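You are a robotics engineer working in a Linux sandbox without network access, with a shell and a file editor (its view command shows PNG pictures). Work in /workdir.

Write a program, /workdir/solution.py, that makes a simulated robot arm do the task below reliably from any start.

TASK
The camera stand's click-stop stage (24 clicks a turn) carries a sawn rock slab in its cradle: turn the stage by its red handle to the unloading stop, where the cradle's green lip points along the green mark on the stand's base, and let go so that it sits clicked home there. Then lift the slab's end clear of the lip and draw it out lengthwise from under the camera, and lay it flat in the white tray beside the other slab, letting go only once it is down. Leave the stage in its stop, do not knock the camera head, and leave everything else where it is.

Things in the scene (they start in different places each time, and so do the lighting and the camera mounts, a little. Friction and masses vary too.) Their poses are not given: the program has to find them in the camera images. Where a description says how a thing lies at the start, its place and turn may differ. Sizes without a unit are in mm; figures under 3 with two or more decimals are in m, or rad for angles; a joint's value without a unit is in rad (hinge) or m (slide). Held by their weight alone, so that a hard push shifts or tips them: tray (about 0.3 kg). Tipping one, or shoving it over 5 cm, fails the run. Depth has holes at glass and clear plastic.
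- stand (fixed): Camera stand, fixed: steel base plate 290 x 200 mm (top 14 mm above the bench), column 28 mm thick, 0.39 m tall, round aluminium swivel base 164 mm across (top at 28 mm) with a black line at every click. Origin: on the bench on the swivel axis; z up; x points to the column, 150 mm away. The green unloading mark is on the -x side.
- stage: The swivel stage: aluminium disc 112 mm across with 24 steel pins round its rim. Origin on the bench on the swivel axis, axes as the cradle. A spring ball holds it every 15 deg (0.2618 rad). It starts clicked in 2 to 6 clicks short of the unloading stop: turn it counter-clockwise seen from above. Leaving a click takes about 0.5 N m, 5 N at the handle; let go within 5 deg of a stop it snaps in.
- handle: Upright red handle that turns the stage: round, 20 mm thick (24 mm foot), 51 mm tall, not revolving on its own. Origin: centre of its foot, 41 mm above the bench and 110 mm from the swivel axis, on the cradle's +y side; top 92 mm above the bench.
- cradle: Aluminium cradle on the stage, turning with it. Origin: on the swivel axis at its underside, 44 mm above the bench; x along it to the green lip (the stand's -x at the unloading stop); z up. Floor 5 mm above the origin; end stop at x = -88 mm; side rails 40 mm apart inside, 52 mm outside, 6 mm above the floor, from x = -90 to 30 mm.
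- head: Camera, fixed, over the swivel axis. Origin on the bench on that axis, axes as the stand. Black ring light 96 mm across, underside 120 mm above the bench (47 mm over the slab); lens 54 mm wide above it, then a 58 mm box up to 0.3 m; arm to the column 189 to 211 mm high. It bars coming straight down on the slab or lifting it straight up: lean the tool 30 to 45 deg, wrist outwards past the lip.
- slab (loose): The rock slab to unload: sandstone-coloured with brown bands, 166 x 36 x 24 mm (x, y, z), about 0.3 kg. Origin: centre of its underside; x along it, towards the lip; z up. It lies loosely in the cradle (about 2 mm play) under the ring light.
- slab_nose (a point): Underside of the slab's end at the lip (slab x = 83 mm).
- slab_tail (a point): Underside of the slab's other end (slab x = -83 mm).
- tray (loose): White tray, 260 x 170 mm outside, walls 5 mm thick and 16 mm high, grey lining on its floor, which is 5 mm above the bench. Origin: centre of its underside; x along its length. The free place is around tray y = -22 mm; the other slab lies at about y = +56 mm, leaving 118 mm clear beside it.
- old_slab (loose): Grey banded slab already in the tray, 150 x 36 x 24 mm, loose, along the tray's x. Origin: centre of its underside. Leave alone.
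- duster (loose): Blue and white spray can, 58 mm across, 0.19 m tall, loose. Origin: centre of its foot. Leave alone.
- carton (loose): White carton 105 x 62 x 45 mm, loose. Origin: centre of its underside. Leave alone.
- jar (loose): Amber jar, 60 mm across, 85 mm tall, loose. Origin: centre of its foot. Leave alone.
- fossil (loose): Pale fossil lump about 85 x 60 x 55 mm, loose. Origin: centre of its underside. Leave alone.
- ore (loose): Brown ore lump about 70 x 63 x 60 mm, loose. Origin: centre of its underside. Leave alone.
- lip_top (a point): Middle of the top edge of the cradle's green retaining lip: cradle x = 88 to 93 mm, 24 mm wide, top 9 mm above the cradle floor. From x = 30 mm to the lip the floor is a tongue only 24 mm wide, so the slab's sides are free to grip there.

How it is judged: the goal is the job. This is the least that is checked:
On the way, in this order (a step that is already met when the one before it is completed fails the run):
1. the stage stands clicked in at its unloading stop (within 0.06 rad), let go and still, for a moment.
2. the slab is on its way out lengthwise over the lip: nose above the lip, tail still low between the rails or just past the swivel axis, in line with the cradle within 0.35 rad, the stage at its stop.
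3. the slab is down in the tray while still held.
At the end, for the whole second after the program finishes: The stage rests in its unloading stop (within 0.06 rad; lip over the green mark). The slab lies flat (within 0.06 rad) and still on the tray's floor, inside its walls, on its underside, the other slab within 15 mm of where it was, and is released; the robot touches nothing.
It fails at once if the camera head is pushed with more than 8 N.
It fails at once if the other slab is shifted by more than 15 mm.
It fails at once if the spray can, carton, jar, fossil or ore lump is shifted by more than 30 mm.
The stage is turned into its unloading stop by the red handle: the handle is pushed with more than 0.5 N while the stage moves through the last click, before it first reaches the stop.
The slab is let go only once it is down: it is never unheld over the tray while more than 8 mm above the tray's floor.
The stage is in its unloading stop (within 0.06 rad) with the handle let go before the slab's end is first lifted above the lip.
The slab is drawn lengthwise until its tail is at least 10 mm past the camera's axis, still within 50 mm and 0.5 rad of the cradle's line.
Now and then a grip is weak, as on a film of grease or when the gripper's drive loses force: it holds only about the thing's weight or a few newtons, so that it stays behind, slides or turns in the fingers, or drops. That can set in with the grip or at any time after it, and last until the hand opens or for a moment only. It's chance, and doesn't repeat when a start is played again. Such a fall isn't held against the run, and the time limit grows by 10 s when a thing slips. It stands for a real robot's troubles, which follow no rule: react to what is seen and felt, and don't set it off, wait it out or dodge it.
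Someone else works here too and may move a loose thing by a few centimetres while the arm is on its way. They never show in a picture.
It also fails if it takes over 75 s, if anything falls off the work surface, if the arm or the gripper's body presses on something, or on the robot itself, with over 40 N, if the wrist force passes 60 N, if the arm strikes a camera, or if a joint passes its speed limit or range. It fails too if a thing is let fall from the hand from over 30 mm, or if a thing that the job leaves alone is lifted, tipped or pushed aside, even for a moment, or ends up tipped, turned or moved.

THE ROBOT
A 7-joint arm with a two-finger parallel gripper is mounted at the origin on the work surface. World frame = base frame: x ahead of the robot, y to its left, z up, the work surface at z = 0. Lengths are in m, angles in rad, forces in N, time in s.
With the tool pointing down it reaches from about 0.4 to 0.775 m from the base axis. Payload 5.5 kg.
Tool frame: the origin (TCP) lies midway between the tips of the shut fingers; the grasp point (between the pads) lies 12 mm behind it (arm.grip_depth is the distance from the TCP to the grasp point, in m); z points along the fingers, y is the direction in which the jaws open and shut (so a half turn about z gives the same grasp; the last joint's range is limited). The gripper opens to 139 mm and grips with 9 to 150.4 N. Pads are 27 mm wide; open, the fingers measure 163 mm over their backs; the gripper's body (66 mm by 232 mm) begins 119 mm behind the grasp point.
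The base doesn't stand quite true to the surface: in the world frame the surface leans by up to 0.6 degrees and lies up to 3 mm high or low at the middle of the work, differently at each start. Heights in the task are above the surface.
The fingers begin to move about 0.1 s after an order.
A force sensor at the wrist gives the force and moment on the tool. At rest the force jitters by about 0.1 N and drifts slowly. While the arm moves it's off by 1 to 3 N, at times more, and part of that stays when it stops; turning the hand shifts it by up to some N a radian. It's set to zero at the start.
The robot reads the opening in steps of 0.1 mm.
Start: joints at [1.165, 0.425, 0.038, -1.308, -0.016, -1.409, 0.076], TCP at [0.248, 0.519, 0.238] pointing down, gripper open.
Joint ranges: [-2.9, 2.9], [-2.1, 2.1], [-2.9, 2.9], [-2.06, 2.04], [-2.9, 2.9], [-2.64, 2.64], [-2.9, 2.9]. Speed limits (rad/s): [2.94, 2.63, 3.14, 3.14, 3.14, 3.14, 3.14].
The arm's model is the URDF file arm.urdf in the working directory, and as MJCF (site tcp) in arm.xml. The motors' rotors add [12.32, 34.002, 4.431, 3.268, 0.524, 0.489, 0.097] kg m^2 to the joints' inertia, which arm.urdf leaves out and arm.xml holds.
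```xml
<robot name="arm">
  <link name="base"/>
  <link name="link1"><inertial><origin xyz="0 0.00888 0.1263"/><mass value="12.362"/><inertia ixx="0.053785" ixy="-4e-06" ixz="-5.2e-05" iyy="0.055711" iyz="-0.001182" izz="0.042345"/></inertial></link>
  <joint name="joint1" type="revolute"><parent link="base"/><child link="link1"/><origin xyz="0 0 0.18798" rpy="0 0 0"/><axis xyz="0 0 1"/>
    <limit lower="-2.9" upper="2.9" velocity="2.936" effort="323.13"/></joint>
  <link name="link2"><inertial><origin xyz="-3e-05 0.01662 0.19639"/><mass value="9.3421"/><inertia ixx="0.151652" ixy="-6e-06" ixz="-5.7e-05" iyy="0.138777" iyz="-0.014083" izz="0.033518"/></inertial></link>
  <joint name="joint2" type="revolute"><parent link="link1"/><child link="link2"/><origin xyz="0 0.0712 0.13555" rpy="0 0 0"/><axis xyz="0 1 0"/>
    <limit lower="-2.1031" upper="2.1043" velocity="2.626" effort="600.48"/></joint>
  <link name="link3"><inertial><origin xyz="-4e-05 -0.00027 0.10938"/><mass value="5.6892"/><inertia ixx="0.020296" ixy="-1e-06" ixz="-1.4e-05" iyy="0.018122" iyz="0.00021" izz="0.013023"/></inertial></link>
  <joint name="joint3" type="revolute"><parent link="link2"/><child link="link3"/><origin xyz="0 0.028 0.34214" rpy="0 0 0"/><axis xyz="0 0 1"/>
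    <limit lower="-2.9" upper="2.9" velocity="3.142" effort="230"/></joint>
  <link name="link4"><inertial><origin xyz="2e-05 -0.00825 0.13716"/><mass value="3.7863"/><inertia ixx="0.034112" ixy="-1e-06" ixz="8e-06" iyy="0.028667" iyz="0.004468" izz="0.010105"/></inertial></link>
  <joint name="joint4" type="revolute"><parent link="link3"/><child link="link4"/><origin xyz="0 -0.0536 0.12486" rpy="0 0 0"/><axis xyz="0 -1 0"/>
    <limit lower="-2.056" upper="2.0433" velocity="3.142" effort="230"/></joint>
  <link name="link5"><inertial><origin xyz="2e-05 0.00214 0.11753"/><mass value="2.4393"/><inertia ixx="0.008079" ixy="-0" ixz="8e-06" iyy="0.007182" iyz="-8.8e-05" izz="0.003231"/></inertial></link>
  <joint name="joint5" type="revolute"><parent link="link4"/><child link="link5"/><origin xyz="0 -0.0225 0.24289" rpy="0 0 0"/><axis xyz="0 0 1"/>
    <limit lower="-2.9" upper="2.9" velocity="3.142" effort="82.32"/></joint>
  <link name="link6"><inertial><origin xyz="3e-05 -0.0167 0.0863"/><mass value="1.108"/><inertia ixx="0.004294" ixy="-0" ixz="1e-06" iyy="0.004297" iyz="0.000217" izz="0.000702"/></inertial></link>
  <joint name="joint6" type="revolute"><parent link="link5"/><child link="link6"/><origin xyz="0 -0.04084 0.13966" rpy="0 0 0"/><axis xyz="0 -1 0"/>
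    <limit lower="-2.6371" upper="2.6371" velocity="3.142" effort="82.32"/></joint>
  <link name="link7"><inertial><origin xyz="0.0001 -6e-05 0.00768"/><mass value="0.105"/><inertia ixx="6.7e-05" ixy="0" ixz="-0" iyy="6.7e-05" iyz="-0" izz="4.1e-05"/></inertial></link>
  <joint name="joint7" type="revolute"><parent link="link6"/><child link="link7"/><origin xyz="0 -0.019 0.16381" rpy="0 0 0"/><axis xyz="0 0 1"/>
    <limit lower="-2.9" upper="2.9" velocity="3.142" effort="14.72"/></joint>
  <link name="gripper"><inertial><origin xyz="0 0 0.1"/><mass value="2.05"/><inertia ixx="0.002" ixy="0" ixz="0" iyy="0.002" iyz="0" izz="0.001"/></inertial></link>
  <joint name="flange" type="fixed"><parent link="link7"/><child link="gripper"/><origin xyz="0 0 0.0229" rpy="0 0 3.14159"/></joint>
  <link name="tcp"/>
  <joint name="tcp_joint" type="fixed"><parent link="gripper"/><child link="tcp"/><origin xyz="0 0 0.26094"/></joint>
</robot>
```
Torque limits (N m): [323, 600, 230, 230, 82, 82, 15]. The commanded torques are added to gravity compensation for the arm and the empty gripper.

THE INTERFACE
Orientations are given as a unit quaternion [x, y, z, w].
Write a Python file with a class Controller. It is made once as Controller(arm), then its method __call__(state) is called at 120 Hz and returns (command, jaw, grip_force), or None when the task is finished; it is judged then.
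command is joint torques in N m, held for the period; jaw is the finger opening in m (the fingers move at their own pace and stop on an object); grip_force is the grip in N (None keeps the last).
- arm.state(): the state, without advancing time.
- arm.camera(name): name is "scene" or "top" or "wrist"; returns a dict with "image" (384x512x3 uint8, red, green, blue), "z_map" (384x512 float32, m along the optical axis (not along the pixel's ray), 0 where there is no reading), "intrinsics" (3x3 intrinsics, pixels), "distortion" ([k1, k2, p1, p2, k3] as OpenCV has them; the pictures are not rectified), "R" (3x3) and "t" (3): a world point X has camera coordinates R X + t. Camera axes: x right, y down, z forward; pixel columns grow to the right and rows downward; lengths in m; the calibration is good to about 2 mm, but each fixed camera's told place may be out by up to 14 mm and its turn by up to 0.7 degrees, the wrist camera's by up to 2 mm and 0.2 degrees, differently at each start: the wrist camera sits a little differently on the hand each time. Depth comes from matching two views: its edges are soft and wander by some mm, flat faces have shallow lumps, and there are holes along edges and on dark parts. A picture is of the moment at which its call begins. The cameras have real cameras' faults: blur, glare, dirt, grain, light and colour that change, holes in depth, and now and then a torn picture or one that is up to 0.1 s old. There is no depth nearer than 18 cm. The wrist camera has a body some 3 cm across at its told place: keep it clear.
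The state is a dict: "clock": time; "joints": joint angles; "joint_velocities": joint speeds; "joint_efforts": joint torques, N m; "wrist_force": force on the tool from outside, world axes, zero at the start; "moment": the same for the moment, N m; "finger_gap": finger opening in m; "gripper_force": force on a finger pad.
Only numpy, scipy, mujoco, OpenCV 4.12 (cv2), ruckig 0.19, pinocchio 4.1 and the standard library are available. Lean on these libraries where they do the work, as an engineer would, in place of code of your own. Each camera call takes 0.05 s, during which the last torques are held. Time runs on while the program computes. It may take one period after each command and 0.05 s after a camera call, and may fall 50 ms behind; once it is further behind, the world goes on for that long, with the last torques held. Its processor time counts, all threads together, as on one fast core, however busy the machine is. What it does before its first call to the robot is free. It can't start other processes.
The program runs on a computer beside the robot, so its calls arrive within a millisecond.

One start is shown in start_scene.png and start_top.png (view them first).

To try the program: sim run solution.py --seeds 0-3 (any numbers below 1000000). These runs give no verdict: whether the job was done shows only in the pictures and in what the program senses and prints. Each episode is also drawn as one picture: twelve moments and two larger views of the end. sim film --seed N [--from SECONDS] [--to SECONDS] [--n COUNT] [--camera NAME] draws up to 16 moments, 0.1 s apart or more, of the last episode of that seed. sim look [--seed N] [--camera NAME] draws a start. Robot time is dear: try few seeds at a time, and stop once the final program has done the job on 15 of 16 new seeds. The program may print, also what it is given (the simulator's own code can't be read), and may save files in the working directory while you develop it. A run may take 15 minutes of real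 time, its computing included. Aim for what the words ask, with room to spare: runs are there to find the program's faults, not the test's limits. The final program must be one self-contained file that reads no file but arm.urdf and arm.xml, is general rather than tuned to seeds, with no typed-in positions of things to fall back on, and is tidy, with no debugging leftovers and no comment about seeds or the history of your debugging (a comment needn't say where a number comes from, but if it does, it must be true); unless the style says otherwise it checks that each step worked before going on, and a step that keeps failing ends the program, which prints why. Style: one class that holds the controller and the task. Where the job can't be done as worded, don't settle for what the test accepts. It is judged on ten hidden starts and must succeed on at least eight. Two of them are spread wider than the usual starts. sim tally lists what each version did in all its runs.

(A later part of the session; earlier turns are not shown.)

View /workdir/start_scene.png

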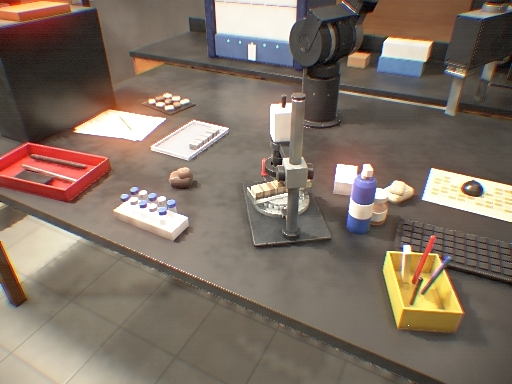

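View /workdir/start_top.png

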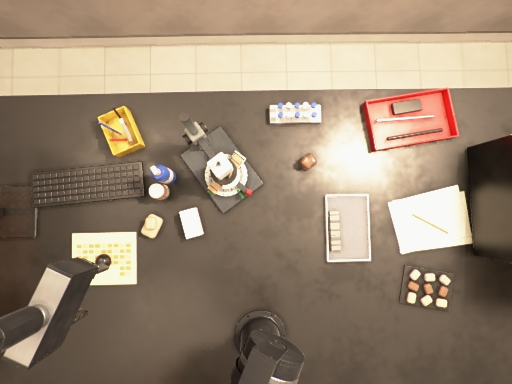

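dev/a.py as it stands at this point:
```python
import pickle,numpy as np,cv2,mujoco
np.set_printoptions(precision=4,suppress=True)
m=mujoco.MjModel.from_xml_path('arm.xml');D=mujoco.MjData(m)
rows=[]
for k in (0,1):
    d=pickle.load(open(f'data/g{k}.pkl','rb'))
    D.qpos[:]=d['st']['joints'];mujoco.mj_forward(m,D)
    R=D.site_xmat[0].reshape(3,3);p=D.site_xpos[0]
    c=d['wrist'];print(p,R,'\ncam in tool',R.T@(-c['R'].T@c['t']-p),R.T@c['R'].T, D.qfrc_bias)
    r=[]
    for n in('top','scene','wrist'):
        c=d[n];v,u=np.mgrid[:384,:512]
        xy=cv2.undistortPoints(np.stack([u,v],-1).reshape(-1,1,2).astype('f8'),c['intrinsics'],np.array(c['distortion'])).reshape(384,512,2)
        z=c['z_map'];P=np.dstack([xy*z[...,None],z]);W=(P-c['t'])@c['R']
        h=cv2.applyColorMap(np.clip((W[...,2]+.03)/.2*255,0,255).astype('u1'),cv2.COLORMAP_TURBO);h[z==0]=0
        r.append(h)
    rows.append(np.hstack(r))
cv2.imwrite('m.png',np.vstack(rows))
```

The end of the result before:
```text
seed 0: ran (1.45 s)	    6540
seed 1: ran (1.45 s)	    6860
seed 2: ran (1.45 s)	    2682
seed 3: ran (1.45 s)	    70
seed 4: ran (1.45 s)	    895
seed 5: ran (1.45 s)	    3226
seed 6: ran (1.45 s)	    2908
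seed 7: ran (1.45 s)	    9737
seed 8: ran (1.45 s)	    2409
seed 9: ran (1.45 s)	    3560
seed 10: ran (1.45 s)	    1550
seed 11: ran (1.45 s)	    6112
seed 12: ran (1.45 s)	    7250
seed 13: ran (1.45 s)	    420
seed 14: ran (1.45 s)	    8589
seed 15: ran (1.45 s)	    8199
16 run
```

```bash
cd /workdir; cat > solution.py <<'E'
"""Turn the camera stand's stage to its unloading stop and move the rock slab to the tray.

The top camera gives the rough layout; the wrist camera measures stand, stage, slab and tray by
fitting their shapes to its depth. The task is a generator that yields once per control period.
Poses are 4x4 matrices in the world frame, lengths are in m and angles in rad.
"""
import itertools
import os

import cv2
import mujoco
import numpy as np
import ruckig
from scipy.interpolate import CubicSpline
from scipy.optimize import least_squares
from scipy.spatial.transform import Rotation


def pose(xyz=(0, 0, 0), yaw=0.0, pitch=0.0, roll=0.0):
    frame = np.eye(4)
    frame[:3, :3] = Rotation.from_euler("ZYX", [yaw, pitch, roll]).as_matrix()
    frame[:3, 3] = xyz
    return frame


def tool_pose(xyz, outward, lean):
    """Tool pointing down, its wrist leaning towards `outward`, its camera on the upper side."""
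    return pose(xyz, outward, np.pi + lean)


def shifted(frame, offset):
    return pose(offset) @ frame


def relative(frame, other):
    return np.linalg.solve(frame, other)


def out_of(frame, points):
    return points @ frame[:3, :3].T + frame[:3, 3]


def into(frame, points):
    return (points - frame[:3, 3]) @ frame[:3, :3]


def yaw_of(frame):
    return np.arctan2(frame[1, 0], frame[0, 0])


def wrap(angle):
    return (angle + np.pi) % (2 * np.pi) - np.pi


def rotation_between(start, end):
    return cv2.Rodrigues(end[:3, :3] @ start[:3, :3].T)[0].ravel()


def box(x, y, z):
    limits = np.array([x, y, z])
    return limits.mean(1), np.ptp(limits, axis=1) / 2, False


def cylinder(x, y, radius, z):
    return box((x - radius, x + radius), (y - radius, y + radius), z)[:2] + (True,)


def distance(points, shapes):
    """Signed distance from each point to a union of boxes and upright cylinders."""
    nearest = np.full(len(points), np.inf)
    for centre, half, is_round in shapes:
        local = np.abs(points - centre).T
        if is_round:
            excess = np.array([np.hypot(local[0], local[1]) - half[0], local[2] - half[2]])
        else:
            excess = local - half[:, None]
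        outside = np.sqrt((np.maximum(excess, 0) ** 2).sum(0))
        nearest = np.minimum(nearest, outside + np.minimum(excess.max(0), 0))
    return nearest


def surface_points(shapes, step):
    """Points about `step` apart on the surface of the shapes."""
    parts = []
    for centre, half, is_round in shapes:
        axes = [np.linspace(-1, 1, int(2 * h / step) + 2) for h in half]
        unit = np.array(list(itertools.product(*axes)))
        unit = unit[np.abs(unit).max(1) == 1]
        if is_round:
            radius = np.maximum(np.hypot(unit[:, 0], unit[:, 1]), 1e-9)
            unit[:, :2] *= (np.abs(unit[:, :2]).max(1) / radius)[:, None]
        parts.append(centre + unit * half)
    return np.vstack(parts)


def thin(points, count):
    return points[np.linspace(0, len(points) - 1, min(count, len(points))).astype(int)]


def hand_shapes(gap):
    """Fingers, gripper body, wrist camera and wrist, in the tool frame."""
    inner, outer = gap / 2, gap / 2 + 0.012
    return [box((-0.0135, 0.0135), (inner, outer), (-0.13, 0)),
            box((-0.0135, 0.0135), (-outer, -inner), (-0.13, 0)),
            box((-0.033, 0.033), (-0.116, 0.116), (-0.26, -0.13)),
            box((0.03, 0.093), (-0.015, 0.025), (-0.27, -0.225)),
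            cylinder(0, 0, 0.055, (-0.48, -0.26))]


# Shapes, each in its own frame. The stage's frame lies on the bench, with the cradle's axes.
STAND = [box((-0.113, 0.177), (-0.1, 0.1), (0, 0.014)),         # base plate
         cylinder(0, 0, 0.082, (0, 0.028)),                     # swivel base
         cylinder(0.15, 0, 0.014, (0, 0.39)),                   # column
         cylinder(0, 0, 0.048, (0.12, 0.138)),                  # ring light
         cylinder(0, 0, 0.027, (0.12, 0.21)),                   # lens
         box((-0.029, 0.029), (-0.029, 0.029), (0.21, 0.3)),    # camera box
         box((0, 0.15), (-0.015, 0.015), (0.189, 0.211))]       # camera arm
STAGE = [cylinder(0, 0.11, 0.01, (0.041, 0.092)),               # handle
         box((-0.012, 0.012), (0, 0.12), (0.033, 0.041)),       # handle's arm
         cylinder(0, 0, 0.063, (0.028, 0.044)),                 # disc and pins
         box((-0.09, 0.03), (-0.026, 0.026), (0.044, 0.049)),   # cradle floor
         box((-0.09, 0.03), (0.02, 0.026), (0.044, 0.055)),     # rails
         box((-0.09, 0.03), (-0.026, -0.02), (0.044, 0.055)),
         box((0.03, 0.093), (-0.012, 0.012), (0.044, 0.049)),   # tongue
         box((0.088, 0.093), (-0.012, 0.012), (0.044, 0.058)),  # lip
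         box((-0.094, -0.088), (-0.026, 0.026), (0.044, 0.067))]  # end stop
SLAB_HALF, SLAB_WIDTH, SLAB_HEIGHT = 0.083, 0.036, 0.024
SLAB = [box((-SLAB_HALF, SLAB_HALF), (-SLAB_WIDTH / 2, SLAB_WIDTH / 2), (0, SLAB_HEIGHT))]
TRAY_HALF, TRAY_WALL = np.array([0.13, 0.085]), 0.005
TRAY_FLOOR, TRAY_RIM, OLD_SLAB_TOP = 0.005, 0.016, 0.029
OLD_SLAB_Y, OLD_SLAB_HALF = 0.056, np.array([0.075, 0.018])
CRADLE_FLOOR, HANDLE_RADIUS, CLICK = 0.049, 0.11, np.pi / 12

PERIOD = 1 / 120
KP, KD, KI = 800.0, 50.0, 4000.0                                # per unit of inertia
FRICTION = np.array([4.0, 10.0, 2.4, 2.7, 0.8, 1.3, 0.2])       # N m, a little under the measured
TORQUE_LIMIT = np.array([323, 600, 230, 230, 82, 82, 15])
JOINT_SPEED = np.array([1.3, 1.1, 1.3, 1.3, 1.5, 1.5, 1.7])
JOINT_MARGIN = 0.03
WIDE_OPEN, HANDLE_GRIP, SLAB_GRIP = 0.135, 25.0, 80.0
CRADLE_LEAN = np.radians(32)
TIP_CLEARANCE = 0.005                                           # fingertips above the slab's underside
HOVER_HEIGHT = 0.06
TRIES = 4


class Controller:
    def __init__(self, arm):
        self.arm = arm
        self.model = mujoco.MjModel.from_xml_path(
            os.path.join(os.path.dirname(os.path.abspath(__file__)), "arm.xml"))
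        self.model.opt.gravity[:] = 0
        self.data = mujoco.MjData(self.model)
        self.rays = {}
        self.state = None
        self.q = None
        self.qd, self.qdd, self.integral = np.zeros((3, 7))
        self.jaw, self.grip_force = WIDE_OPEN, HANDLE_GRIP
        self.bench = self.stand = self.stage = self.tray = self.slab = None
        self.held = None                    # the slab's pose in the tool frame while it is gripped
        self.clutter = np.zeros((0, 3))
        self.stand_points = surface_points(STAND, 0.014)
        self.stage_points = surface_points(STAGE, 0.012)
        self.task = self.run()

    def __call__(self, state):
        self.state = state
        if self.q is None:
            self.q = state["joints"].copy()
        try:
            next(self.task)
        except StopIteration:
            return None
        except RuntimeError as reason:
            self.say(f"giving up: {reason}")
            return None
        return self.torque(), self.jaw, self.grip_force

    def say(self, text):
        print(f"{self.state['clock']:5.1f} s  {text}")

    # ---------------------------------------------------------------- control

    def torque(self):
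        """Computed-torque PID with friction feedforward."""
        error = self.q - self.state["joints"]
        self.integral = np.clip(self.integral + error * PERIOD, -0.004, 0.004)
        self.data.qpos[:], self.data.qvel[:] = self.state["joints"], self.qd
        mujoco.mj_forward(self.model, self.data)
        wanted = (self.qdd + KP * error + KD * (self.qd - self.state["joint_velocities"])
                  + KI * self.integral)
        torque = np.zeros(7)
        mujoco.mj_mulM(self.model, self.data, torque, wanted)
        torque += self.data.qfrc_bias + FRICTION * np.tanh(self.qd / 0.01)
        return np.clip(torque, -TORQUE_LIMIT, TORQUE_LIMIT)

    def tool(self, q=None):
        """Tool pose at the joint angles `q`, by default the commanded ones."""
        self.data.qpos[:] = self.q if q is None else q
        mujoco.mj_kinematics(self.model, self.data)
        frame = np.eye(4)
        frame[:3, :3] = self.data.site_xmat[0].reshape(3, 3)
        frame[:3, 3] = self.data.site_xpos[0]
        return frame

    def joint_step(self, twist):
        """Joint change for a small tool motion from the pose last computed, joint 3 kept still."""
        jacobian = np.zeros((6, 7))
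        mujoco.mj_comPos(self.model, self.data)
        mujoco.mj_jacSite(self.model, self.data, jacobian[:3], jacobian[3:], 0)
        jacobian[:, 2] = 0
        return jacobian.T @ np.linalg.solve(jacobian @ jacobian.T + 1e-6 * np.eye(6), twist)

    def inverse(self, goal, seed, swivel):
        """Joint angles for a tool pose with joint 3 at `swivel`, or None."""
        q = seed.copy()
        q[2] = swivel
        for _ in range(20):
            now = self.tool(q)
            error = np.r_[goal[:3, 3] - now[:3, 3], rotation_between(now, goal)]
            if np.abs(error).max() < 2e-5:
                q[6] = wrap(q[6])
                low, high = self.model.jnt_range.T
                in_range = np.all((q > low + JOINT_MARGIN) & (q < high - JOINT_MARGIN))
                return q if in_range and q[3] < -0.25 and q[5] < -0.15 else None
            step = self.joint_step(error)
            q += step * min(1, 0.6 / np.abs(step).max())
        return None

    def postures(self, goal, q):
        """Joint solutions for a tool pose, the most comfortable and nearest to `q` first."""
        def cost(p):
            return (0.5 * p[2] ** 2 + (p[2] - q[2]) ** 2 + 60 * max(0, -1.93 - p[3]) ** 2
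                    + 4 * max(0, 0.5 + p[5]) ** 2 + 4 * max(0, abs(p[6]) - 2.5) ** 2)

        wrist = goal[:3, 3] - 0.45 * goal[:3, 2]
        bearing = np.arctan2(wrist[1], wrist[0])
        found = []
        for swivel in (q[2], *np.arange(-1.5, 1.0, 0.3)):
            seed = np.array([bearing - 0.7 * swivel, 0.5, 0, -1.6, -0.4 * swivel, -1.0, 0])
            seed[6] = wrap(rotation_between(self.tool(seed), goal) @ goal[:3, 2])
            solution = self.inverse(goal, seed, swivel)
            if solution is not None:
                found.append(solution)
        return sorted(found, key=cost)

    def plan(self, goals, q=None):
        """Joint path that takes the tool along straight lines through `goals`, or None."""
        q = self.q if q is None else q
        frames = [self.tool(q)]
        for goal in goals:
            start = frames[-1]
            move, turn = goal[:3, 3] - start[:3, 3], rotation_between(start, goal)
            steps = 1 + int(max(np.linalg.norm(move) / 0.02, np.linalg.norm(turn) / 0.08))
            for share in np.arange(1, steps + 1) / steps:
                frame = start.copy()
                frame[:3, :3] = cv2.Rodrigues(share * turn)[0] @ start[:3, :3]
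                frame[:3, 3] += share * move
                frames.append(frame)
        options = self.postures(goals[-1], q)
        for end in options[:4]:
            path = [q]
            for frame, swivel in zip(frames[1:], np.linspace(q[2], end[2], len(frames))[1:]):
                solution = self.inverse(frame, path[-1], swivel)
                if solution is None or np.abs(solution - path[-1]).max() > 0.5:
                    break
                path.append(solution)
            else:
                return np.array(path)
        return None

    def plan_swing(self, goal, q=None):
        """Path that is straight in joint space, or None."""
        q = self.q if q is None else q
        options = self.postures(goal, q)
        if not options:
            return None
        return np.linspace(q, options[0], 3 + int(np.abs(options[0] - q).max() / 0.07))

    def plan_legs(self, legs, q=None):
        """Paths for several moves in a row, each a list of goals, or None."""
        paths = []
        for goals in legs:
            path = self.plan(goals, paths[-1][-1] if paths else q)
            if path is None:
                return None
            paths.append(path)
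        return paths

    def obstacles(self):
        parts = [self.clutter, out_of(self.stand, self.stand_points)]
        if self.stage is not None:
            parts.append(out_of(self.stage, self.stage_points))
        return np.vstack(parts)

    def is_clear(self, path, gap, margin, held=None):
        """Whether the hand, and the slab at `held` in it, keep `margin` from all known things."""
        obstacles, hand = self.obstacles(), hand_shapes(gap)
        for q in path:
            tool = self.tool(q)
            near = into(tool, obstacles)
            near = near[np.hypot(near[:, 0], near[:, 1]) < 0.18]
            if np.any(distance(near, hand) < margin):
                return False
            if held is not None and np.any(distance(into(held, near), SLAB) < margin):
                return False
        return True

    def wait(self, seconds):
        end = self.state["clock"] + seconds
        while self.state["clock"] < end:
            yield

    def give_way(self, force, axes):
        """Joint step that lets the tool yield to `force` along the unit vectors `axes`."""
        along = np.asarray(axes) @ force
        excess = along - np.clip(along, -1.5, 1.5)
        velocity = np.clip(0.0012 * excess, -0.02, 0.02) @ np.asarray(axes)
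        self.tool()
        return self.joint_step(np.r_[velocity * PERIOD, 0, 0, 0])

    def follow(self, path, speed, force_limit=20.0, soft=None, alarm=None):
        """Run a joint path at up to `speed` m/s; returns whether it got to the end.

        It brakes when the wrist force changes by `force_limit` or `alarm()` is true.
        `soft()` gives the directions in which the tool yields to force.
        """
        points = np.array([self.tool(q)[:3, 3] for q in path])
        spans = np.maximum(np.linalg.norm(np.diff(points, axis=0), axis=1) / speed,
                           np.abs(np.diff(path, axis=0) / JOINT_SPEED).max(1))
        knots = np.r_[0, np.cumsum(spans + 1e-4)]
        spline = CubicSpline(knots, path)
        order, profile = ruckig.InputParameter(1), ruckig.Trajectory(1)
        order.current_position, order.target_position = [0.0], [knots[-1]]
        order.max_velocity, order.max_acceleration, order.max_jerk = [1.0], [3.0], [20.0]
        ruckig.Ruckig(1).calculate(order, profile)
        start, rest_force = self.state["clock"], self.state["wrist_force"].copy()
        force, offset, finished = np.zeros(3), self.q - path[0], True
        while True:
            force += 0.3 * (self.state["wrist_force"] - rest_force - force)
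            stop = finished and (np.linalg.norm(force) > force_limit or (alarm and alarm()))
            elapsed = min(self.state["clock"] - start, profile.duration)
            (place,), (rate,), (change,) = profile.at_time(elapsed)
            if stop:
                order.control_interface = ruckig.ControlInterface.Velocity
                order.current_position, order.current_velocity = [place], [rate]
                order.max_acceleration, order.max_jerk = [min(30.0, 1.2 / speed)], [400.0]
                ruckig.Ruckig(1).calculate(order, profile)
                start, elapsed, finished = self.state["clock"], 0.0, False
            if soft:
                offset = offset + self.give_way(force, soft())
            place = min(place, knots[-1])
            self.q = spline(place) + offset
            self.qd = spline(place, 1) * rate
            self.qdd = spline(place, 2) * rate ** 2 + spline(place, 1) * change
            if elapsed >= profile.duration:
                self.qd, self.qdd = np.zeros((2, 7))
                yield
                return finished
            yield

    def move(self, goal, speed, **guards):
        path = self.plan([goal])
        if path is None:
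            raise RuntimeError("a move is out of the arm's reach")
        return (yield from self.follow(path, speed, **guards))

    def travel(self, path, speed=0.4):
        """Run a path through free space."""
        if not (yield from self.follow(path, speed)):
            raise RuntimeError("the hand met something on its way")

    def close_jaws(self, force):
        """Grip, letting the tool centre itself on what is between the fingers; returns the gap."""
        rest_force, across = self.state["wrist_force"].copy(), [self.tool()[:3, 1]]
        self.jaw, self.grip_force = 0.0, 12.0
        start = moved = self.state["clock"]
        gap = self.state["finger_gap"]
        while self.state["clock"] < min(max(start + 0.5, moved + 0.35), start + 2.5):
            if abs(self.state["finger_gap"] - gap) > 0.0004:
                gap, moved = self.state["finger_gap"], self.state["clock"]
            if self.state["clock"] > max(start + 0.3, moved + 0.12):
                self.grip_force = force
            self.q = self.q + self.give_way(self.state["wrist_force"] - rest_force, across)
            yield
        return self.state["finger_gap"]

    def open_jaws(self, gap):
        self.jaw, self.held = gap, None
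        end = self.state["clock"] + 2.0
        while abs(self.state["finger_gap"] - gap) > 0.002:
            if self.state["clock"] > end:
                raise RuntimeError("the fingers do not open")
            yield
        yield from self.wait(0.1)

    # ------------------------------------------------------------- perception

    def picture(self, name):
        shot = self.arm.camera(name)
        self.state = self.arm.state()
        return shot

    def depth_view(self, name, frames):
        """One view from a still camera, its depth the median of several frames."""
        yield from self.wait(0.15)
        shots = []
        for _ in range(frames):
            shots.append(self.picture(name))
            yield
        stack = np.sort([shot["z_map"] for shot in shots], axis=0)
        missing = (stack == 0).sum(0)
        middle = np.minimum((missing + frames) // 2, frames - 1)
        return dict(shots[-1], name=name, z_map=np.take_along_axis(stack, middle[None], 0)[0])

    def cloud(self, view):
        """World points of a view, without the hand and the smear along occluding edges."""
        depth, name = view["z_map"], view["name"]
        if name not in self.rays:
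            pixels = np.indices(depth.shape, float)[::-1].reshape(2, -1).T
            plane = cv2.undistortPoints(pixels[:, None].copy(), view["intrinsics"],
                                        np.asarray(view["distortion"]))[:, 0]
            self.rays[name] = np.c_[plane, np.ones(len(plane))].reshape(*depth.shape, 3)
        kernel = np.ones((3, 3), np.uint8)
        spread = cv2.dilate(depth, kernel) - cv2.erode(np.where(depth > 0, depth, 99), kernel)
        good = (depth > 0) & (spread < 0.03 * depth)
        points = (self.rays[name][good] * depth[good, None] - view["t"]) @ view["R"]
        if name == "wrist":
            local = into(self.tool(self.state["joints"]), points)
            inner = self.state["finger_gap"] / 2 - 0.003
            finger = (np.abs(local[:, 0]) < 0.022) & (np.abs(local[:, 1]) > inner)
            points = points[~(finger & (local[:, 2] < 0.008)) & (local[:, 2] > -0.06)]
        return points

    @staticmethod
    def fit_bench(points):
        """Frame on the bench's surface, with axes close to the world's."""
        points = thin(points[np.abs(points[:, 2]) < 0.045], 6000)
        if len(points) < 500:
            raise RuntimeError("the bench is not visible")
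        design = np.c_[points[:, :2], np.ones(len(points))]
        plane = np.array([0, 0, np.percentile(points[:, 2], 35)])
        for band in (0.007, 0.007, 0.007, 0.005, 0.005, 0.003, 0.003):
            near = np.abs(design @ plane - points[:, 2]) < band
            plane = np.linalg.lstsq(design[near], points[near, 2], rcond=None)[0]
        return pose((0, 0, plane[2]), 0, -plane[0], plane[1])

    @staticmethod
    def fit(points, shapes, guess, free, scales):
        """Robust fit of shapes to points; `free` picks among x, y, z, yaw, pitch and roll.

        Returns the pose and how many of the points lie on the shapes.
        """
        local, change = into(guess, points), np.zeros(6)

        def residuals(values):
            change[free] = values
            frame = pose(change[:3], *(10 * change[3:]))
            return np.r_[distance(into(frame, local), shapes), 0.02 * values]

        values = np.zeros(len(free))
        for scale in scales:
            values = least_squares(residuals, values, loss="cauchy", f_scale=scale, x_scale=0.01,
                                   ftol=1e-4, max_nfev=15).x
        inliers = np.sum(np.abs(residuals(values)[:len(points)]) < 0.0025)
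        return guess @ pose(change[:3], *(10 * change[3:])), inliers

    @staticmethod
    def height_grid(points, corner, size, cell):
        """Mean height in each cell (rows along y, columns along x) and which cells have one."""
        shape = (np.asarray(size) / cell).astype(int)
        index = np.floor((points[:, :2] - corner) / cell).astype(int)
        inside = np.all((index >= 0) & (index < shape), axis=1)
        flat = index[inside, 1] * shape[0] + index[inside, 0]
        count = np.bincount(flat, minlength=shape.prod()).reshape(shape[::-1])
        total = np.bincount(flat, points[inside, 2], shape.prod()).reshape(shape[::-1])
        return total / np.maximum(count, 1), count > 0

    def match_tray(self, points, corner, size, cell, yaws):
        """Best match of the tray's relief to points; returns the pose in their frame and a score.

        The score is the share of the relief that the points explain.
        """
        height, seen = self.height_grid(points, corner, size, cell)
        levels, cap = (TRAY_FLOOR, TRAY_RIM, OLD_SLAB_TOP), 0.009
        misfit = [np.minimum((height - level) ** 2, cap ** 2) for level in (0, *levels)]
        gains = [(seen * (misfit[0] - other)).astype(np.float32) for other in misfit[1:]]
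        gains[0] *= 0.3
        reach = int(0.16 / cell)
        grid = np.indices((2 * reach + 1,) * 2)[::-1].transpose(1, 2, 0) * cell - reach * cell
        best = (-np.inf, None)
        for yaw in yaws:
            local = grid @ pose(yaw=yaw)[:2, :2]
            inner = np.all(np.abs(local) < TRAY_HALF - TRAY_WALL, axis=2)
            rim = np.all(np.abs(local) < TRAY_HALF, axis=2) & ~inner
            old = np.all(np.abs(local - (0, OLD_SLAB_Y)) < OLD_SLAB_HALF, axis=2)
            masks = (inner & ~old, rim, old)
            score = sum(cv2.filter2D(gain, -1, mask.astype(np.float32), borderType=cv2.BORDER_CONSTANT)
                        for gain, mask in zip(gains, masks))
            score /= 0.3 * TRAY_FLOOR ** 2 * masks[0].sum() + cap ** 2 * (rim.sum() + old.sum())
            _, peak, _, spot = cv2.minMaxLoc(score)
            if peak > best[0]:
                best = (peak, pose((*(corner + (np.array(spot) + 0.5) * cell), 0), yaw))
            yield
        return best[::-1]

    @staticmethod
    def find_head(points):
        """Rough stand pose from the tops of its camera and its column, or None."""
        def peaks(low, high):
            layer = thin(points[(points[:, 2] > low) & (points[:, 2] < high), :2], 1500)
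            for _ in range(4):
                if len(layer) < 8:
                    return
                near = np.linalg.norm(layer[:, None] - layer[::4], axis=2) < 0.04
                centre = np.median(layer[near[:, near.sum(0).argmax()]], axis=0)
                yield centre
                layer = layer[np.linalg.norm(layer - centre, axis=1) > 0.07]

        columns = list(peaks(0.35, 0.42))
        for head in peaks(0.275, 0.33):
            for column in columns:
                arm = column - head
                if abs(np.linalg.norm(arm) - 0.15) < 0.03:
                    return pose((*head, 0), np.arctan2(arm[1], arm[0]))
        return None

    def survey(self):
        """Rough places of the stand, the tray and everything else, from the top camera."""
        for _ in range(TRIES):
            points = self.cloud((yield from self.depth_view("top", 3)))
            reach = np.hypot(points[:, 0], points[:, 1])
            points = points[(points[:, 0] > 0.1) & (reach > 0.25) & (reach < 1.0)]
            points = into(self.fit_bench(points), points)
            off_hand = np.linalg.norm(points[:, :2] - self.tool()[:2, 3], axis=1) > 0.17
            points = points[(points[:, 2] > -0.03) & (off_hand | (points[:, 2] < 0.21))]
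            yield
            self.stand = self.find_head(points)
            self.tray, score = yield from self.match_tray(
                points, np.array([0.1, -0.8]), (0.85, 1.6), 0.006, np.radians(np.arange(0, 360, 8)))
            if self.stand is not None and score > 0.25:
                break
        else:
            raise RuntimeError("the top camera does not show both the stand and the tray")
        off_stand = distance(into(self.stand, points) * (1, 1, 0), STAND[:1]) > 0.025
        off_tray = np.any(np.abs(into(self.tray, points)[:, :2]) > TRAY_HALF + 0.01, axis=1)
        tall = points[off_stand & off_tray & (points[:, 2] > 0.03) & (points[:, 2] < 0.25)]
        cells, counts = np.unique(np.round(tall / 0.015), axis=0, return_counts=True)
        self.clutter = cells[counts > 2] * 0.015

    def measure_stand(self, points):
        """Fit the bench and the stand; returns whether the fit is good."""
        bench = self.fit_bench(points)
        guess = bench @ pose((*self.stand[:2, 3], 0), yaw_of(self.stand))
        local = into(guess, points)
        turning = (np.hypot(local[:, 0], local[:, 1]) < 0.13) & (np.abs(local[:, 2] - 0.068) < 0.036)
        near = (local[:, 2] > 0.005) & (distance(local, STAND) < 0.03)
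        points = thin(points[near & ~turning], 3000)
        if len(points) < 500:
            return False
        stand, inliers = self.fit(points, STAND, guess, [0, 1, 3], (0.008, 0.003, 0.001))
        if inliers < 0.55 * len(points):
            return False
        self.bench, self.stand = bench, stand
        return True

    def measure_stage(self, points):
        """Angle by which the stage is short of its unloading stop, or None if it is not seen."""
        local = into(self.stand, points)
        radius = np.hypot(local[:, 0], local[:, 1])
        top = local[(np.abs(radius - HANDLE_RADIUS) < 0.015) & (np.abs(local[:, 2] - 0.087) < 0.01)]
        if len(top) < 25:
            return None
        angles = np.arctan2(top[:, 1], top[:, 0])
        together = np.abs(wrap(angles[:, None] - angles[::5])) < 0.12
        guess = self.stand @ pose(yaw=angles[::5][together.sum(0).argmax()] - np.pi / 2)
        near = points[distance(into(guess, points), STAGE[:1]) < 0.008]
        stage, inliers = self.fit(thin(near, 600), STAGE[:2], guess, [3], (0.002,))
        if inliers < 40:
            return None
        self.stage = stage
        return wrap(np.pi - yaw_of(relative(self.stand, stage)))

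    @staticmethod
    def depth_excess(view, points):
        """How far behind each world point the camera sees; NaN where it has no reading."""
        local = points @ view["R"].T + view["t"]
        pixels = cv2.projectPoints(local, np.zeros(3), np.zeros(3), view["intrinsics"],
                                   np.asarray(view["distortion"]))[0][:, 0]
        rows, columns = view["z_map"].shape
        u, v = np.round(pixels).astype(int).T
        inside = ((u >= 0) & (u < columns) & (v >= 0) & (v < rows)
                  & (np.hypot(local[:, 0], local[:, 1]) < 0.9 * local[:, 2]))
        depth = view["z_map"][v * inside, u * inside]
        return np.where(inside & (depth > 0), depth - local[:, 2], np.nan)

    @staticmethod
    def slab_top(along):
        return np.array(list(itertools.product(along, (-0.012, -0.004, 0.004, 0.012), [SLAB_HEIGHT])))

    def fit_slab(self, view, points, guess):
        """Fit the slab near `guess`; returns its pose and the share of its top that is confirmed."""
        slab = guess
        for band, scale in ((0.012, 0.003), (0.004, 0.001)):
            local = into(slab, points)
            near = (distance(local, SLAB) < band) & (local[:, 2] > 0.009)
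            if near.sum() < 150:
                return guess, 0.0
            slab = self.fit(thin(points[near], 1000), SLAB, slab, [1, 2, 3, 4, 5], (scale,))[0]
            # The ends fix the place along its length: slide it to where the camera sees its top.
            along = np.arange(-0.14, 0.1401, 0.001)
            excess = self.depth_excess(view, out_of(slab, self.slab_top(along))).reshape(len(along), -1)
            votes = (np.abs(excess) < 0.0035).mean(1) - (excess > 0.0035).mean(1)
            window = np.ones(round(2 * SLAB_HALF / 0.001) + 1)
            support = np.convolve(votes, window / len(window), "valid")
            shifts = np.convolve(along, window / len(window), "valid")
            best = np.argmax(support - 0.02 * np.abs(shifts))
            slab = slab @ pose((shifts[best], 0, 0))
        return slab, support[best]

    def slab_guesses(self, points, centre):
        """Poses of slab-sized lumps near `centre` that are no part of the stand or the tray."""
        points = thin(points[np.linalg.norm(points[:, :2] - centre[:2], axis=1) < 0.25], 25000)
        height = into(self.bench, points)[:, 2]
        points = points[(height > 0.0195) & (height < 0.118)]
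        points = points[(distance(into(self.stand, points), STAND) > 0.004)
                        & (distance(into(self.stage, points), STAGE) > 0.004)]
        corner, cell = centre[:2] - 0.255, 0.004
        _, filled = self.height_grid(points, corner, (0.51, 0.51), cell)
        count, labels = cv2.connectedComponents(filled.astype(np.uint8), connectivity=4)
        index = ((points[:, :2] - corner) / cell).astype(int)
        owner = labels[index[:, 1], index[:, 0]]
        for label in range(1, count):
            lump = points[owner == label]
            if len(lump) < 150:
                continue
            along = np.linalg.svd(lump - lump.mean(0), full_matrices=False)[2][0]
            extent = np.ptp(np.percentile(lump @ along, (1, 99)))
            if 0.07 < extent < 0.19:
                frame = pose(lump.mean(0), np.arctan2(along[1], along[0]), -np.arcsin(along[2]))
                rise = np.percentile(into(frame, lump)[:, 2], 70)
                yield frame @ pose((0, 0, rise - SLAB_HEIGHT))

    def is_old_slab(self, view, slab):
        """The slab already in the tray is told from the other by being shorter."""
        ends = self.slab_top(np.r_[-0.081:-0.076:0.002, 0.077:0.082:0.002])
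        short = np.mean(self.depth_excess(view, out_of(slab, ends)) > 0.005) > 0.3
        return short and np.all(np.abs(into(self.tray, slab[:3, 3])[:2]) < TRAY_HALF + 0.03)

    # ------------------------------------------------------------------- task

    def look_at(self, point, outwards, leans):
        """Bring the empty hand's camera to bear on a point."""
        self.jaw = WIDE_OPEN
        for back, lean, outward in itertools.product((0.23, 0.29), leans, outwards):
            goal = tool_pose(point, outward, lean) @ pose((-0.05, 0, -back))
            path = self.plan([goal])
            if path is None:
                path = self.plan_swing(goal)
            if path is not None and self.is_clear(path[2:], WIDE_OPEN, 0.012):
                return (yield from self.travel(path))
            yield
        raise RuntimeError("no clear place to look from")

    def look_at_stand(self, outwards):
        outwards = yaw_of(self.stand) + np.radians(outwards)
        yield from self.look_at(out_of(self.stand, np.array([0, 0, 0.05])), outwards, (0.58, 0.45))

    def come_over(self):
        """From the start pose, pass above everything to the open side of the stand."""
        start, outward = self.tool(), yaw_of(self.stand) + np.radians(210)
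        raised = shifted(start, start[:3, 3] * (-0.15, -0.15, -1) + (0, 0, 0.43))
        rise = self.plan([raised])
        if rise is None:
            raise RuntimeError("cannot raise the hand")
        over = tool_pose(self.stand[:3, 3] + (0, 0, 0.36), outward, 0.35) @ pose((-0.14, 0, -0.12))
        swing = self.plan_swing(over, rise[-1])
        if swing is None or not self.is_clear(swing, WIDE_OPEN, 0.02):
            raise RuntimeError("no clear way to the stand")
        yield from self.travel(rise, 0.5)
        yield from self.travel(swing, 0.9)

    def read_stage(self, outwards, refit=False):
        """Look at the stage; returns the angle by which it is short of its stop."""
        for attempt in range(TRIES):
            yield from self.look_at_stand(np.roll(outwards, -attempt))
            points = self.cloud((yield from self.depth_view("wrist", 3)))
            yield
            if not refit or self.measure_stand(points):
                yield
                short = self.measure_stage(points)
                if short is not None:
                    return short
        raise RuntimeError("cannot make out the stand and its handle")

    def turn_stage(self, short):
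        """Grip the handle, turn the stage by `short` and let go."""
        stop, gap = -np.pi / 2, 0.056

        def grip_pose(angle, twist, lean):
            spot = (HANDLE_RADIUS * np.cos(angle), HANDLE_RADIUS * np.sin(angle), 0.075)
            return self.stand @ tool_pose(spot, angle + twist, lean) @ pose((0, 0, self.arm.grip_depth))

        # Turning the tool less than the stage saves reach at both ends of the arc.
        back, count = pose((0, 0, -0.06)), 3 + int(abs(short) / 0.1)
        for twist, lean in itertools.product((0.0, 0.25, 0.5), (0.33, 0.25)):
            twist = min(twist, abs(short) / 2)
            arc = [grip_pose(angle, turn, lean) for angle, turn in
                   zip(np.linspace(stop - short, stop, count), np.linspace(twist, -twist, count))]
            paths = self.plan_legs([[arc[0] @ back], arc[:1], arc[1:], [arc[-1] @ back]])
            yield
            if paths and self.is_clear(paths[0], gap, 0.008):
                break
        else:
            raise RuntimeError("the handle's arc is out of reach")

        def radial():
            spoke = (self.tool()[:3, 3] - self.stand[:3, 3]) * (1, 1, 0)
            return [spoke / np.linalg.norm(spoke), self.stand[:3, 2]]

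        self.jaw = gap
        yield from self.travel(paths[0])
        if (yield from self.follow(paths[1], 0.12, force_limit=10)):
            if 0.015 < (yield from self.close_jaws(HANDLE_GRIP)) < 0.028:
                self.stage = None
                yield from self.follow(paths[2], 0.08, force_limit=30, soft=radial)
                yield from self.wait(0.15)
            yield from self.open_jaws(gap)
        yield from self.move(self.tool() @ back, 0.2)

    def set_stage(self, short):
        """Turn the stage until it is seen to stand in its unloading stop."""
        for attempt in range(TRIES + 1):
            if abs(short) < CLICK / 4:
                self.stage = self.stand @ pose(yaw=np.pi)
                self.say("the stage is in its unloading stop")
                return
            if attempt < TRIES:
                self.say(f"turning the stage by {short / CLICK:.1f} clicks")
                yield from self.turn_stage(short)
                short = yield from self.read_stage((205, 220, 190))
        raise RuntimeError("the stage does not get to its unloading stop")

    def on_stage(self, slab):
        local = relative(self.stage, slab)
        return np.hypot(local[0, 3], local[1, 3]) < 0.16 and abs(local[1, 3]) < 0.03 and local[2, 3] > 0.04

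    def find_slab(self):
        """Measure the loose slab, which is expected near where it was last known."""
        for attempt in range(TRIES):
            centre = self.slab[:3, 3]
            near_stand = np.linalg.norm(into(self.stand, centre)[:2]) < 0.2
            outward = yaw_of(self.stage) + 0.4 if near_stand else np.arctan2(-centre[1], -centre[0])
            if attempt or not self.on_stage(self.slab) or self.tool()[2, 3] < 0.18:
                outwards = outward + np.roll((0, 0.5, -0.4, 0.9), -attempt)
                yield from self.look_at(centre * (1, 1, 0) + (0, 0, 0.04), outwards,
                                        (0.5, 0.3) if near_stand else (0.2, 0.0))
            view = yield from self.depth_view("wrist", 3)
            points = self.cloud(view)
            found = []
            for guess in (self.slab, *self.slab_guesses(points, centre)):
                yield
                slab, support = self.fit_slab(view, points, guess)
                needed = 0.25 if self.on_stage(slab) else 0.7
                if support > needed and not self.is_old_slab(view, slab):
                    found.append((support, slab))
            if found:
                self.slab = max(found, key=lambda item: item[0])[1]
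                if self.slab[2, 2] < 0.7:
                    raise RuntimeError("the slab does not lie on its underside")
                return points
        raise RuntimeError("cannot find the slab lying on its underside")

    def grasp_in_slab(self, along, lean):
        """Tool pose in the slab's frame for a grip at `along`, leaning towards the nose."""
        tip_height = TIP_CLEARANCE + 0.0135 * np.sin(lean)
        return tool_pose((along - self.arm.grip_depth * np.sin(lean), 0, tip_height), 0, lean)

    def drawing_poses(self, slab, end_pitch):
        """Slab poses, leg by leg, that raise its nose over the lip and draw it out of the cradle."""
        local = relative(self.stage, slab @ pose((-SLAB_HALF, 0, 0)))
        tail_x, tail_y, _ = local[:3, 3]
        pitch = np.arcsin(local[2, 0])

        def at(x, rise, nose_up):
            tail = pose((x, tail_y, local[2, 3] + rise), yaw_of(local), -max(nose_up, pitch))
            return self.stage @ tail @ pose((SLAB_HALF, 0, 0))

        legs = [[at(tail_x, 0.004, 0.075)]]
        if tail_x < -0.03:
            legs.append([at(-0.015, 0.005, 0.13)])
        way_out = [(0.018, 0.005, 0.18), (0.045, 0.013, (0.18 + end_pitch) / 2), (0.072, 0.022, end_pitch)]
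        legs.append([at(*stop) for stop in way_out if stop[0] > tail_x] or [at(tail_x, 0.022, end_pitch)])
        return legs

    def plan_drawing(self, slab, held, q):
        for end_pitch in (0.18, 0.26, 0.34, 0.42):
            legs = [[goal @ np.linalg.inv(held) for goal in leg] for leg in self.drawing_poses(slab, end_pitch)]
            paths = self.plan_legs(legs, q)
            yield
            if paths:
                return paths
        return None

    def choose_grasp(self, points):
        """A reachable grasp with room for the hand; returns it, the opening and the way to it."""
        if self.on_stage(self.slab):
            if self.slab[:3, 0] @ self.stage[:3, 0] < 0:
                self.slab = self.slab @ pose(yaw=np.pi)
            options = itertools.product((0.06,), (CRADLE_LEAN, 0.7, 0.4), (0.06,), (0,))
        else:
            if self.slab[:3, 0] @ self.tool()[:3, 0] > 0:
                self.slab = self.slab @ pose(yaw=np.pi)
            options = itertools.product((0, 0.03, -0.03, 0.06), (0, 0.3, 0.55, -0.3), (0.06, 0.046), (0, np.pi))
        others = points[np.linalg.norm(points - self.slab[:3, 3], axis=1) < 0.22]
        others = thin(others[distance(into(self.slab, others), SLAB) > 0.004], 12000)
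        for along, lean, gap, flip in options:
            yield
            slab = self.slab @ pose(yaw=flip)
            grasp = self.grasp_in_slab(along, abs(lean)) if lean >= 0 else (
                pose(yaw=np.pi) @ self.grasp_in_slab(-along, -lean) @ pose(yaw=np.pi))
            goal = slab @ grasp
            if np.sum(distance(into(goal, others), hand_shapes(gap)) < 0.002) > 3:
                continue
            before = goal @ pose((0, 0, -0.055))
            paths = self.plan_legs([[before], [goal]])
            if not paths or not self.is_clear(paths[0], gap, 0.006) or not self.is_clear(paths[1], gap, 0.002):
                continue
            if self.on_stage(slab) and not (yield from self.plan_drawing(slab, np.linalg.inv(grasp), paths[1][-1])):
                continue
            self.slab = slab
            return grasp, gap, paths[0]
        raise RuntimeError("there is no room to grip the slab")

    def pick_slab(self):
        """Find and grip the slab; returns whether it is in the hand."""
        points = yield from self.find_slab()
        grasp, gap, path = yield from self.choose_grasp(points)
        self.jaw = gap
        yield from self.travel(path)
        view = yield from self.depth_view("wrist", 2)
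        slab, support = self.fit_slab(view, self.cloud(view), self.slab)
        yield
        if support < 0.2 or np.linalg.norm(slab[:3, 3] - self.slab[:3, 3]) > 0.01:
            return False
        self.slab = slab
        if (yield from self.move(slab @ grasp, 0.09, force_limit=8)):
            if abs((yield from self.close_jaws(SLAB_GRIP)) - SLAB_WIDTH) < 0.004:
                self.held = np.linalg.inv(grasp)
                yield from self.measure_held()
                return True
        yield from self.let_go()
        return False

    def measure_held(self):
        """Measure the slab in the hand; returns the view, and whether the slab has stayed put."""
        view = yield from self.depth_view("wrist", 2)
        tool = self.tool(self.state["joints"])
        slab, support = self.fit_slab(view, self.cloud(view), tool @ self.held)
        yield
        if support < 0.15 or self.dropped():
            return view, False
        change = relative(self.held, relative(tool, slab))
        self.held = self.held @ change
        return view, abs(change[2, 0]) < 0.025 and abs(change[0, 3]) < 0.01

    def dropped(self):
        return abs(self.state["finger_gap"] - SLAB_WIDTH) > 0.005

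    def slip_alarm(self):
        """Alarm for `follow`: the jaws have lost the slab, or the camera sees it move in them."""
        top = out_of(self.held, self.slab_top(np.arange(-0.07, 0.05, 0.01)))
        due, doubts = self.state["clock"] + 0.3, 0

        def alarm():
            nonlocal due, doubts
            if self.state["clock"] >= due:
                tool = self.tool(self.state["joints"])
                excess = self.depth_excess(self.picture("wrist"), out_of(tool, top))
                doubts = doubts + 1 if np.sum(excess > 0.009) > len(top) / 4 else 0
                due = self.state["clock"] + (0.04 if doubts else 0.35)
            return doubts > 1 or self.dropped()

        return alarm

    def let_go(self):
        """Open the fingers and back away from the slab."""
        tool = self.tool()
        if self.held is not None:
            self.slab = tool @ self.held
        yield from self.open_jaws(0.052)
        for goal in (tool @ pose((0, 0, -0.06)), shifted(tool, (0, 0, 0.04))):
            path = self.plan([goal])
            if path is not None:
                return (yield from self.travel(path, 0.15))
        raise RuntimeError("cannot back away from the slab")

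    def set_down(self):
        """After a slip, lower the slab until it rests on whatever is under it, and let go."""
        if not self.dropped():
            tool = self.tool()
            drop = into(self.bench, tool[:3, 3])[2] - 0.002 - 0.0135 * np.hypot(*tool[:2, 2])
            for share in (1.0, 0.6, 0.3):
                path = self.plan([shifted(tool, (0, 0, -share * drop))])
                if path is not None:
                    yield from self.follow(path, 0.04, force_limit=14, alarm=self.dropped)
                    break
        yield from self.let_go()

    def draw_out(self):
        """Draw the slab out over the lip; returns whether it is still held as it should be."""
        paths = yield from self.plan_drawing(self.tool() @ self.held, self.held, self.q)
        if paths is None:
            raise RuntimeError("cannot reach to draw the slab out")
        for number, path in enumerate(paths):
            if not (yield from self.follow(path, 0.09 if number else 0.03, force_limit=14,
                                           soft=lambda: [self.stage[:3, 1]], alarm=self.dropped)):
                return False
            if number and not (yield from self.measure_held())[1]:
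                return False
        return True

    def lift_off(self):
        """Raise a slab that was gripped away from the cradle; returns whether it came along."""
        tool = self.tool()
        rise = max(0.02, HOVER_HEIGHT - into(self.bench, (tool @ self.held)[:3, 3])[2])
        if not (yield from self.move(shifted(tool, (0, 0, rise)), 0.12, alarm=self.dropped)):
            return False
        return (yield from self.measure_held())[1]

    def resting_poses(self, across):
        """Slab poses on the tray's floor at tray y = `across`, the smallest turn of the hand first."""
        now = yaw_of(self.tool() @ self.held)
        flips = sorted((0, np.pi), key=lambda flip: abs(wrap(yaw_of(self.tray) + flip - now)))
        return [self.tray @ pose((-along * np.cos(flip), across, TRAY_FLOOR), flip)
                for flip in flips for along in (0.0, 0.02)]

    def plan_carrying(self):
        """Paths that take the slab, as low as is safe, to hover over a reachable resting place."""
        tool, to_tool = self.tool(), np.linalg.inv(self.held)
        height = into(self.bench, (tool @ self.held)[:3, 3])[2]
        for rest in self.resting_poses(-0.022):
            if not self.postures(shifted(rest @ to_tool, (0, 0, -0.005)), self.q):
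                continue
            hover = shifted(rest @ to_tool, (0, 0, HOVER_HEIGHT))
            for level, straight in itertools.product((0, 0.13, 0.23), (True, False)):
                yield
                paths = self.plan_legs([[shifted(tool, (0, 0, level - height))]]) if level > height else []
                if paths is None:
                    continue
                q = paths[-1][-1] if paths else self.q
                over = shifted(hover, (0, 0, max(0, level - HOVER_HEIGHT)))
                across = self.plan([over], q) if straight else self.plan_swing(over, q)
                if across is None or not self.is_clear(across[2:], SLAB_WIDTH, 0.012, self.held):
                    continue
                corners = surface_points(SLAB, 1.0)
                if min(out_of(self.tool(p) @ self.held, corners)[:, 2].min() for p in across) < 0.042:
                    continue
                down = self.plan_legs([[hover]] if level else [], across[-1])
                if down is not None:
                    return paths + [across] + down
        raise RuntimeError("no clear way to carry the slab to the tray")

    def measure_tray(self, view):
        """Update the tray's pose; returns the tray y of the middle of its free strip, or None."""
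        points = self.cloud(view)
        slab = self.tool(self.state["joints"]) @ self.held
        points = points[distance(into(slab, points), SLAB) > 0.008]
        guess = self.bench @ pose((*self.tray[:2, 3], 0), yaw_of(self.tray))
        window = (np.array([-0.21, -0.18]), (0.42, 0.36), 0.003)
        local = into(guess, points)
        change, score = yield from self.match_tray(local, *window, np.radians(np.arange(-24, 25, 2)))
        if score < 0.2:
            return None
        tray = guess @ change
        local = into(tray, points)
        inside = local[np.all(np.abs(local[:, :2]) < TRAY_HALF - 0.011, axis=1)]
        floor = inside[np.abs(inside[:, 2] - TRAY_FLOOR) < 0.005, 2]
        taken = inside[inside[:, 2] > 0.015, 1]
        if len(floor) < 500 or len(taken) < 100:
            return None
        self.tray = tray @ pose((0, 0, np.median(floor) - TRAY_FLOOR))
        wall = TRAY_HALF[1] - TRAY_WALL
        low, high = np.percentile(taken, (2, 98))
        return (low - wall) / 2 if low + high > 0 else (high + wall) / 2

    def lay_down(self):
        """Lower the slab into the tray until it is felt to be down; returns whether it is."""
        for _ in range(2 * TRIES):
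            view, firm = yield from self.measure_held()
            if not firm:
                return False
            across = yield from self.measure_tray(view)
            if across is None:
                yield from self.move(shifted(self.tool(), (0, 0, 0.03)), 0.15, alarm=self.dropped)
                continue
            to_tool = np.linalg.inv(self.held)
            for rest in self.resting_poses(across)[:2]:
                goal = rest @ to_tool
                paths = self.plan_legs([[shifted(goal, (0, 0, rise))] for rise in (0.036, 0.006, -0.006)])
                if paths:
                    break
            else:
                if not (yield from self.carry()):
                    return False
                continue
            # Descend only from a place where a fresh look agrees with the one before.
            if np.linalg.norm(np.ptp([self.tool(q)[:3, 3] for q in paths[0]], axis=0)) > 0.008:
                if not (yield from self.follow(paths[0], 0.15, force_limit=12, alarm=self.dropped)):
                    return False
                continue
            if not (yield from self.move(shifted(goal, (0, 0, 0.006)), 0.07, force_limit=8, alarm=self.dropped)):
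                return False
            yield from self.wait(0.15)
            untouched = yield from self.move(shifted(goal, (0, 0, -0.008)), 0.012, force_limit=6, alarm=self.dropped)
            return not untouched and not self.dropped()
        raise RuntimeError("cannot make out a free place in the tray")

    def carry(self):
        for path in (yield from self.plan_carrying()):
            if not (yield from self.follow(path, 0.2, force_limit=14, alarm=self.slip_alarm())):
                return False
        return True

    def lies_in_tray(self):
        local = relative(self.tray, self.slab)
        corners = out_of(local, surface_points(SLAB, 1.0))
        return (np.all(np.abs(corners[:, :2]) < TRAY_HALF - TRAY_WALL + 0.002)
                and local[2, 2] > np.cos(0.045) and abs(local[2, 3] - TRAY_FLOOR) < 0.004)

    def unload(self):
        """One try at bringing the slab from wherever it lies into the tray."""
        if not (yield from self.pick_slab()):
            self.say("missed the slab")
            return False
        in_cradle = self.on_stage(self.slab)
        if not ((yield from self.draw_out() if in_cradle else self.lift_off())
                and (yield from self.carry()) and (yield from self.lay_down())):
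            self.say("the slab slipped or met something")
            yield from self.set_down()
            return False
        yield from self.let_go()
        yield from self.find_slab()
        return self.lies_in_tray()

    def run(self):
        yield from self.survey()
        yield from self.come_over()
        rough = self.stand
        short = yield from self.read_stage((215, 200, 230), refit=True)
        correction = self.stand[:3, 3] - rough[:3, 3]
        self.tray, self.clutter = shifted(self.tray, correction), self.clutter + correction
        yield from self.set_stage(short)
        self.slab = self.stage @ pose((0, 0, CRADLE_FLOOR))
        for _ in range(TRIES):
            if (yield from self.unload()):
                break
        else:
            raise RuntimeError("the slab keeps failing to get into the tray")
        self.say("the slab lies in the tray")
        yield from self.set_stage((yield from self.read_stage((220, 205, 235))))
E
cat > dev/off.py <<'E'
import sys; sys.path.insert(0,'/workdir')
from solution import *
import solution, pickle, glob, time
np.set_printoptions(precision=3,suppress=True,linewidth=170)
Q0=np.array([1.165,0.425,0.038,-1.308,-0.016,-1.409,0.076])
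class Arm:
    grip_depth=.0115
    def __init__(s,shots): s.shots=shots; s.i=0; s.st=dict(clock=0,joints=Q0,finger_gap=.139)
    def camera(s,n): s.i+=1; return s.shots[s.i%len(s.shots)]
    def state(s): return s.st
def drain(c,g):
    try:
        while True: next(g); c.state['clock']+=1/120
    except StopIteration as e: return e.value
def mk(shots):
    a=Arm(shots); c=Controller(a); c.state=a.st; c.q=Q0.copy(); return c
E
cat > dev/t1.py <<'E'
from off import *
ims=[];L=[]
for f in sorted(glob.glob('data/t*')):
    sh=pickle.load(open(f,'rb')); c=mk(sh); mt=c.match_tray; sc=[]
    def m2(p,*a):
        r=yield from mt(p,*a); k=np.linalg.norm(p[:,:2]-r[0][:2,3],axis=1)>.13; t=time.time(); r2=yield from mt(p[k],*a); sc.append((round(r[1],2),round(r2[1],2),round(time.time()-t,2))); return r
    c.match_tray=m2
    drain(c,c.survey())
    print(f,c.stand[:2,3],np.degrees(yaw_of(c.stand)).round(),c.tray[:2,3],np.degrees(yaw_of(c.tray)).round(),sc,len(c.clutter))
    L.append((c.stand,c.tray,c.clutter))
    im=sh[0]['image'][:,:,::-1].copy(); v=sh[0]
    for P,col in((out_of(c.tray,np.array([[.13,.085,0],[-.13,.085,0],[.13,-.085,0],[-.13,-.085,0],[0,.056,0]])),(0,0,255)),(out_of(c.stand,np.array([[0,0,.3],[.15,0,.39],[-.113,.1,0],[-.113,-.1,0]])),(0,255,0))):
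        for u in cv2.projectPoints(P@v['R'].T+v['t'],np.zeros(3),np.zeros(3),v['intrinsics'],np.array(v['distortion']))[0][:,0]: cv2.circle(im,tuple(u.astype(int)),2,col,-1)
    ims.append(im[80:330,100:480])
cv2.imwrite('m.png',np.vstack([np.hstack(ims[i*4:i*4+4]) for i in range(4)]))
pickle.dump(L,open('data/layouts.pkl','wb'))
E
python dev/t1.py
```

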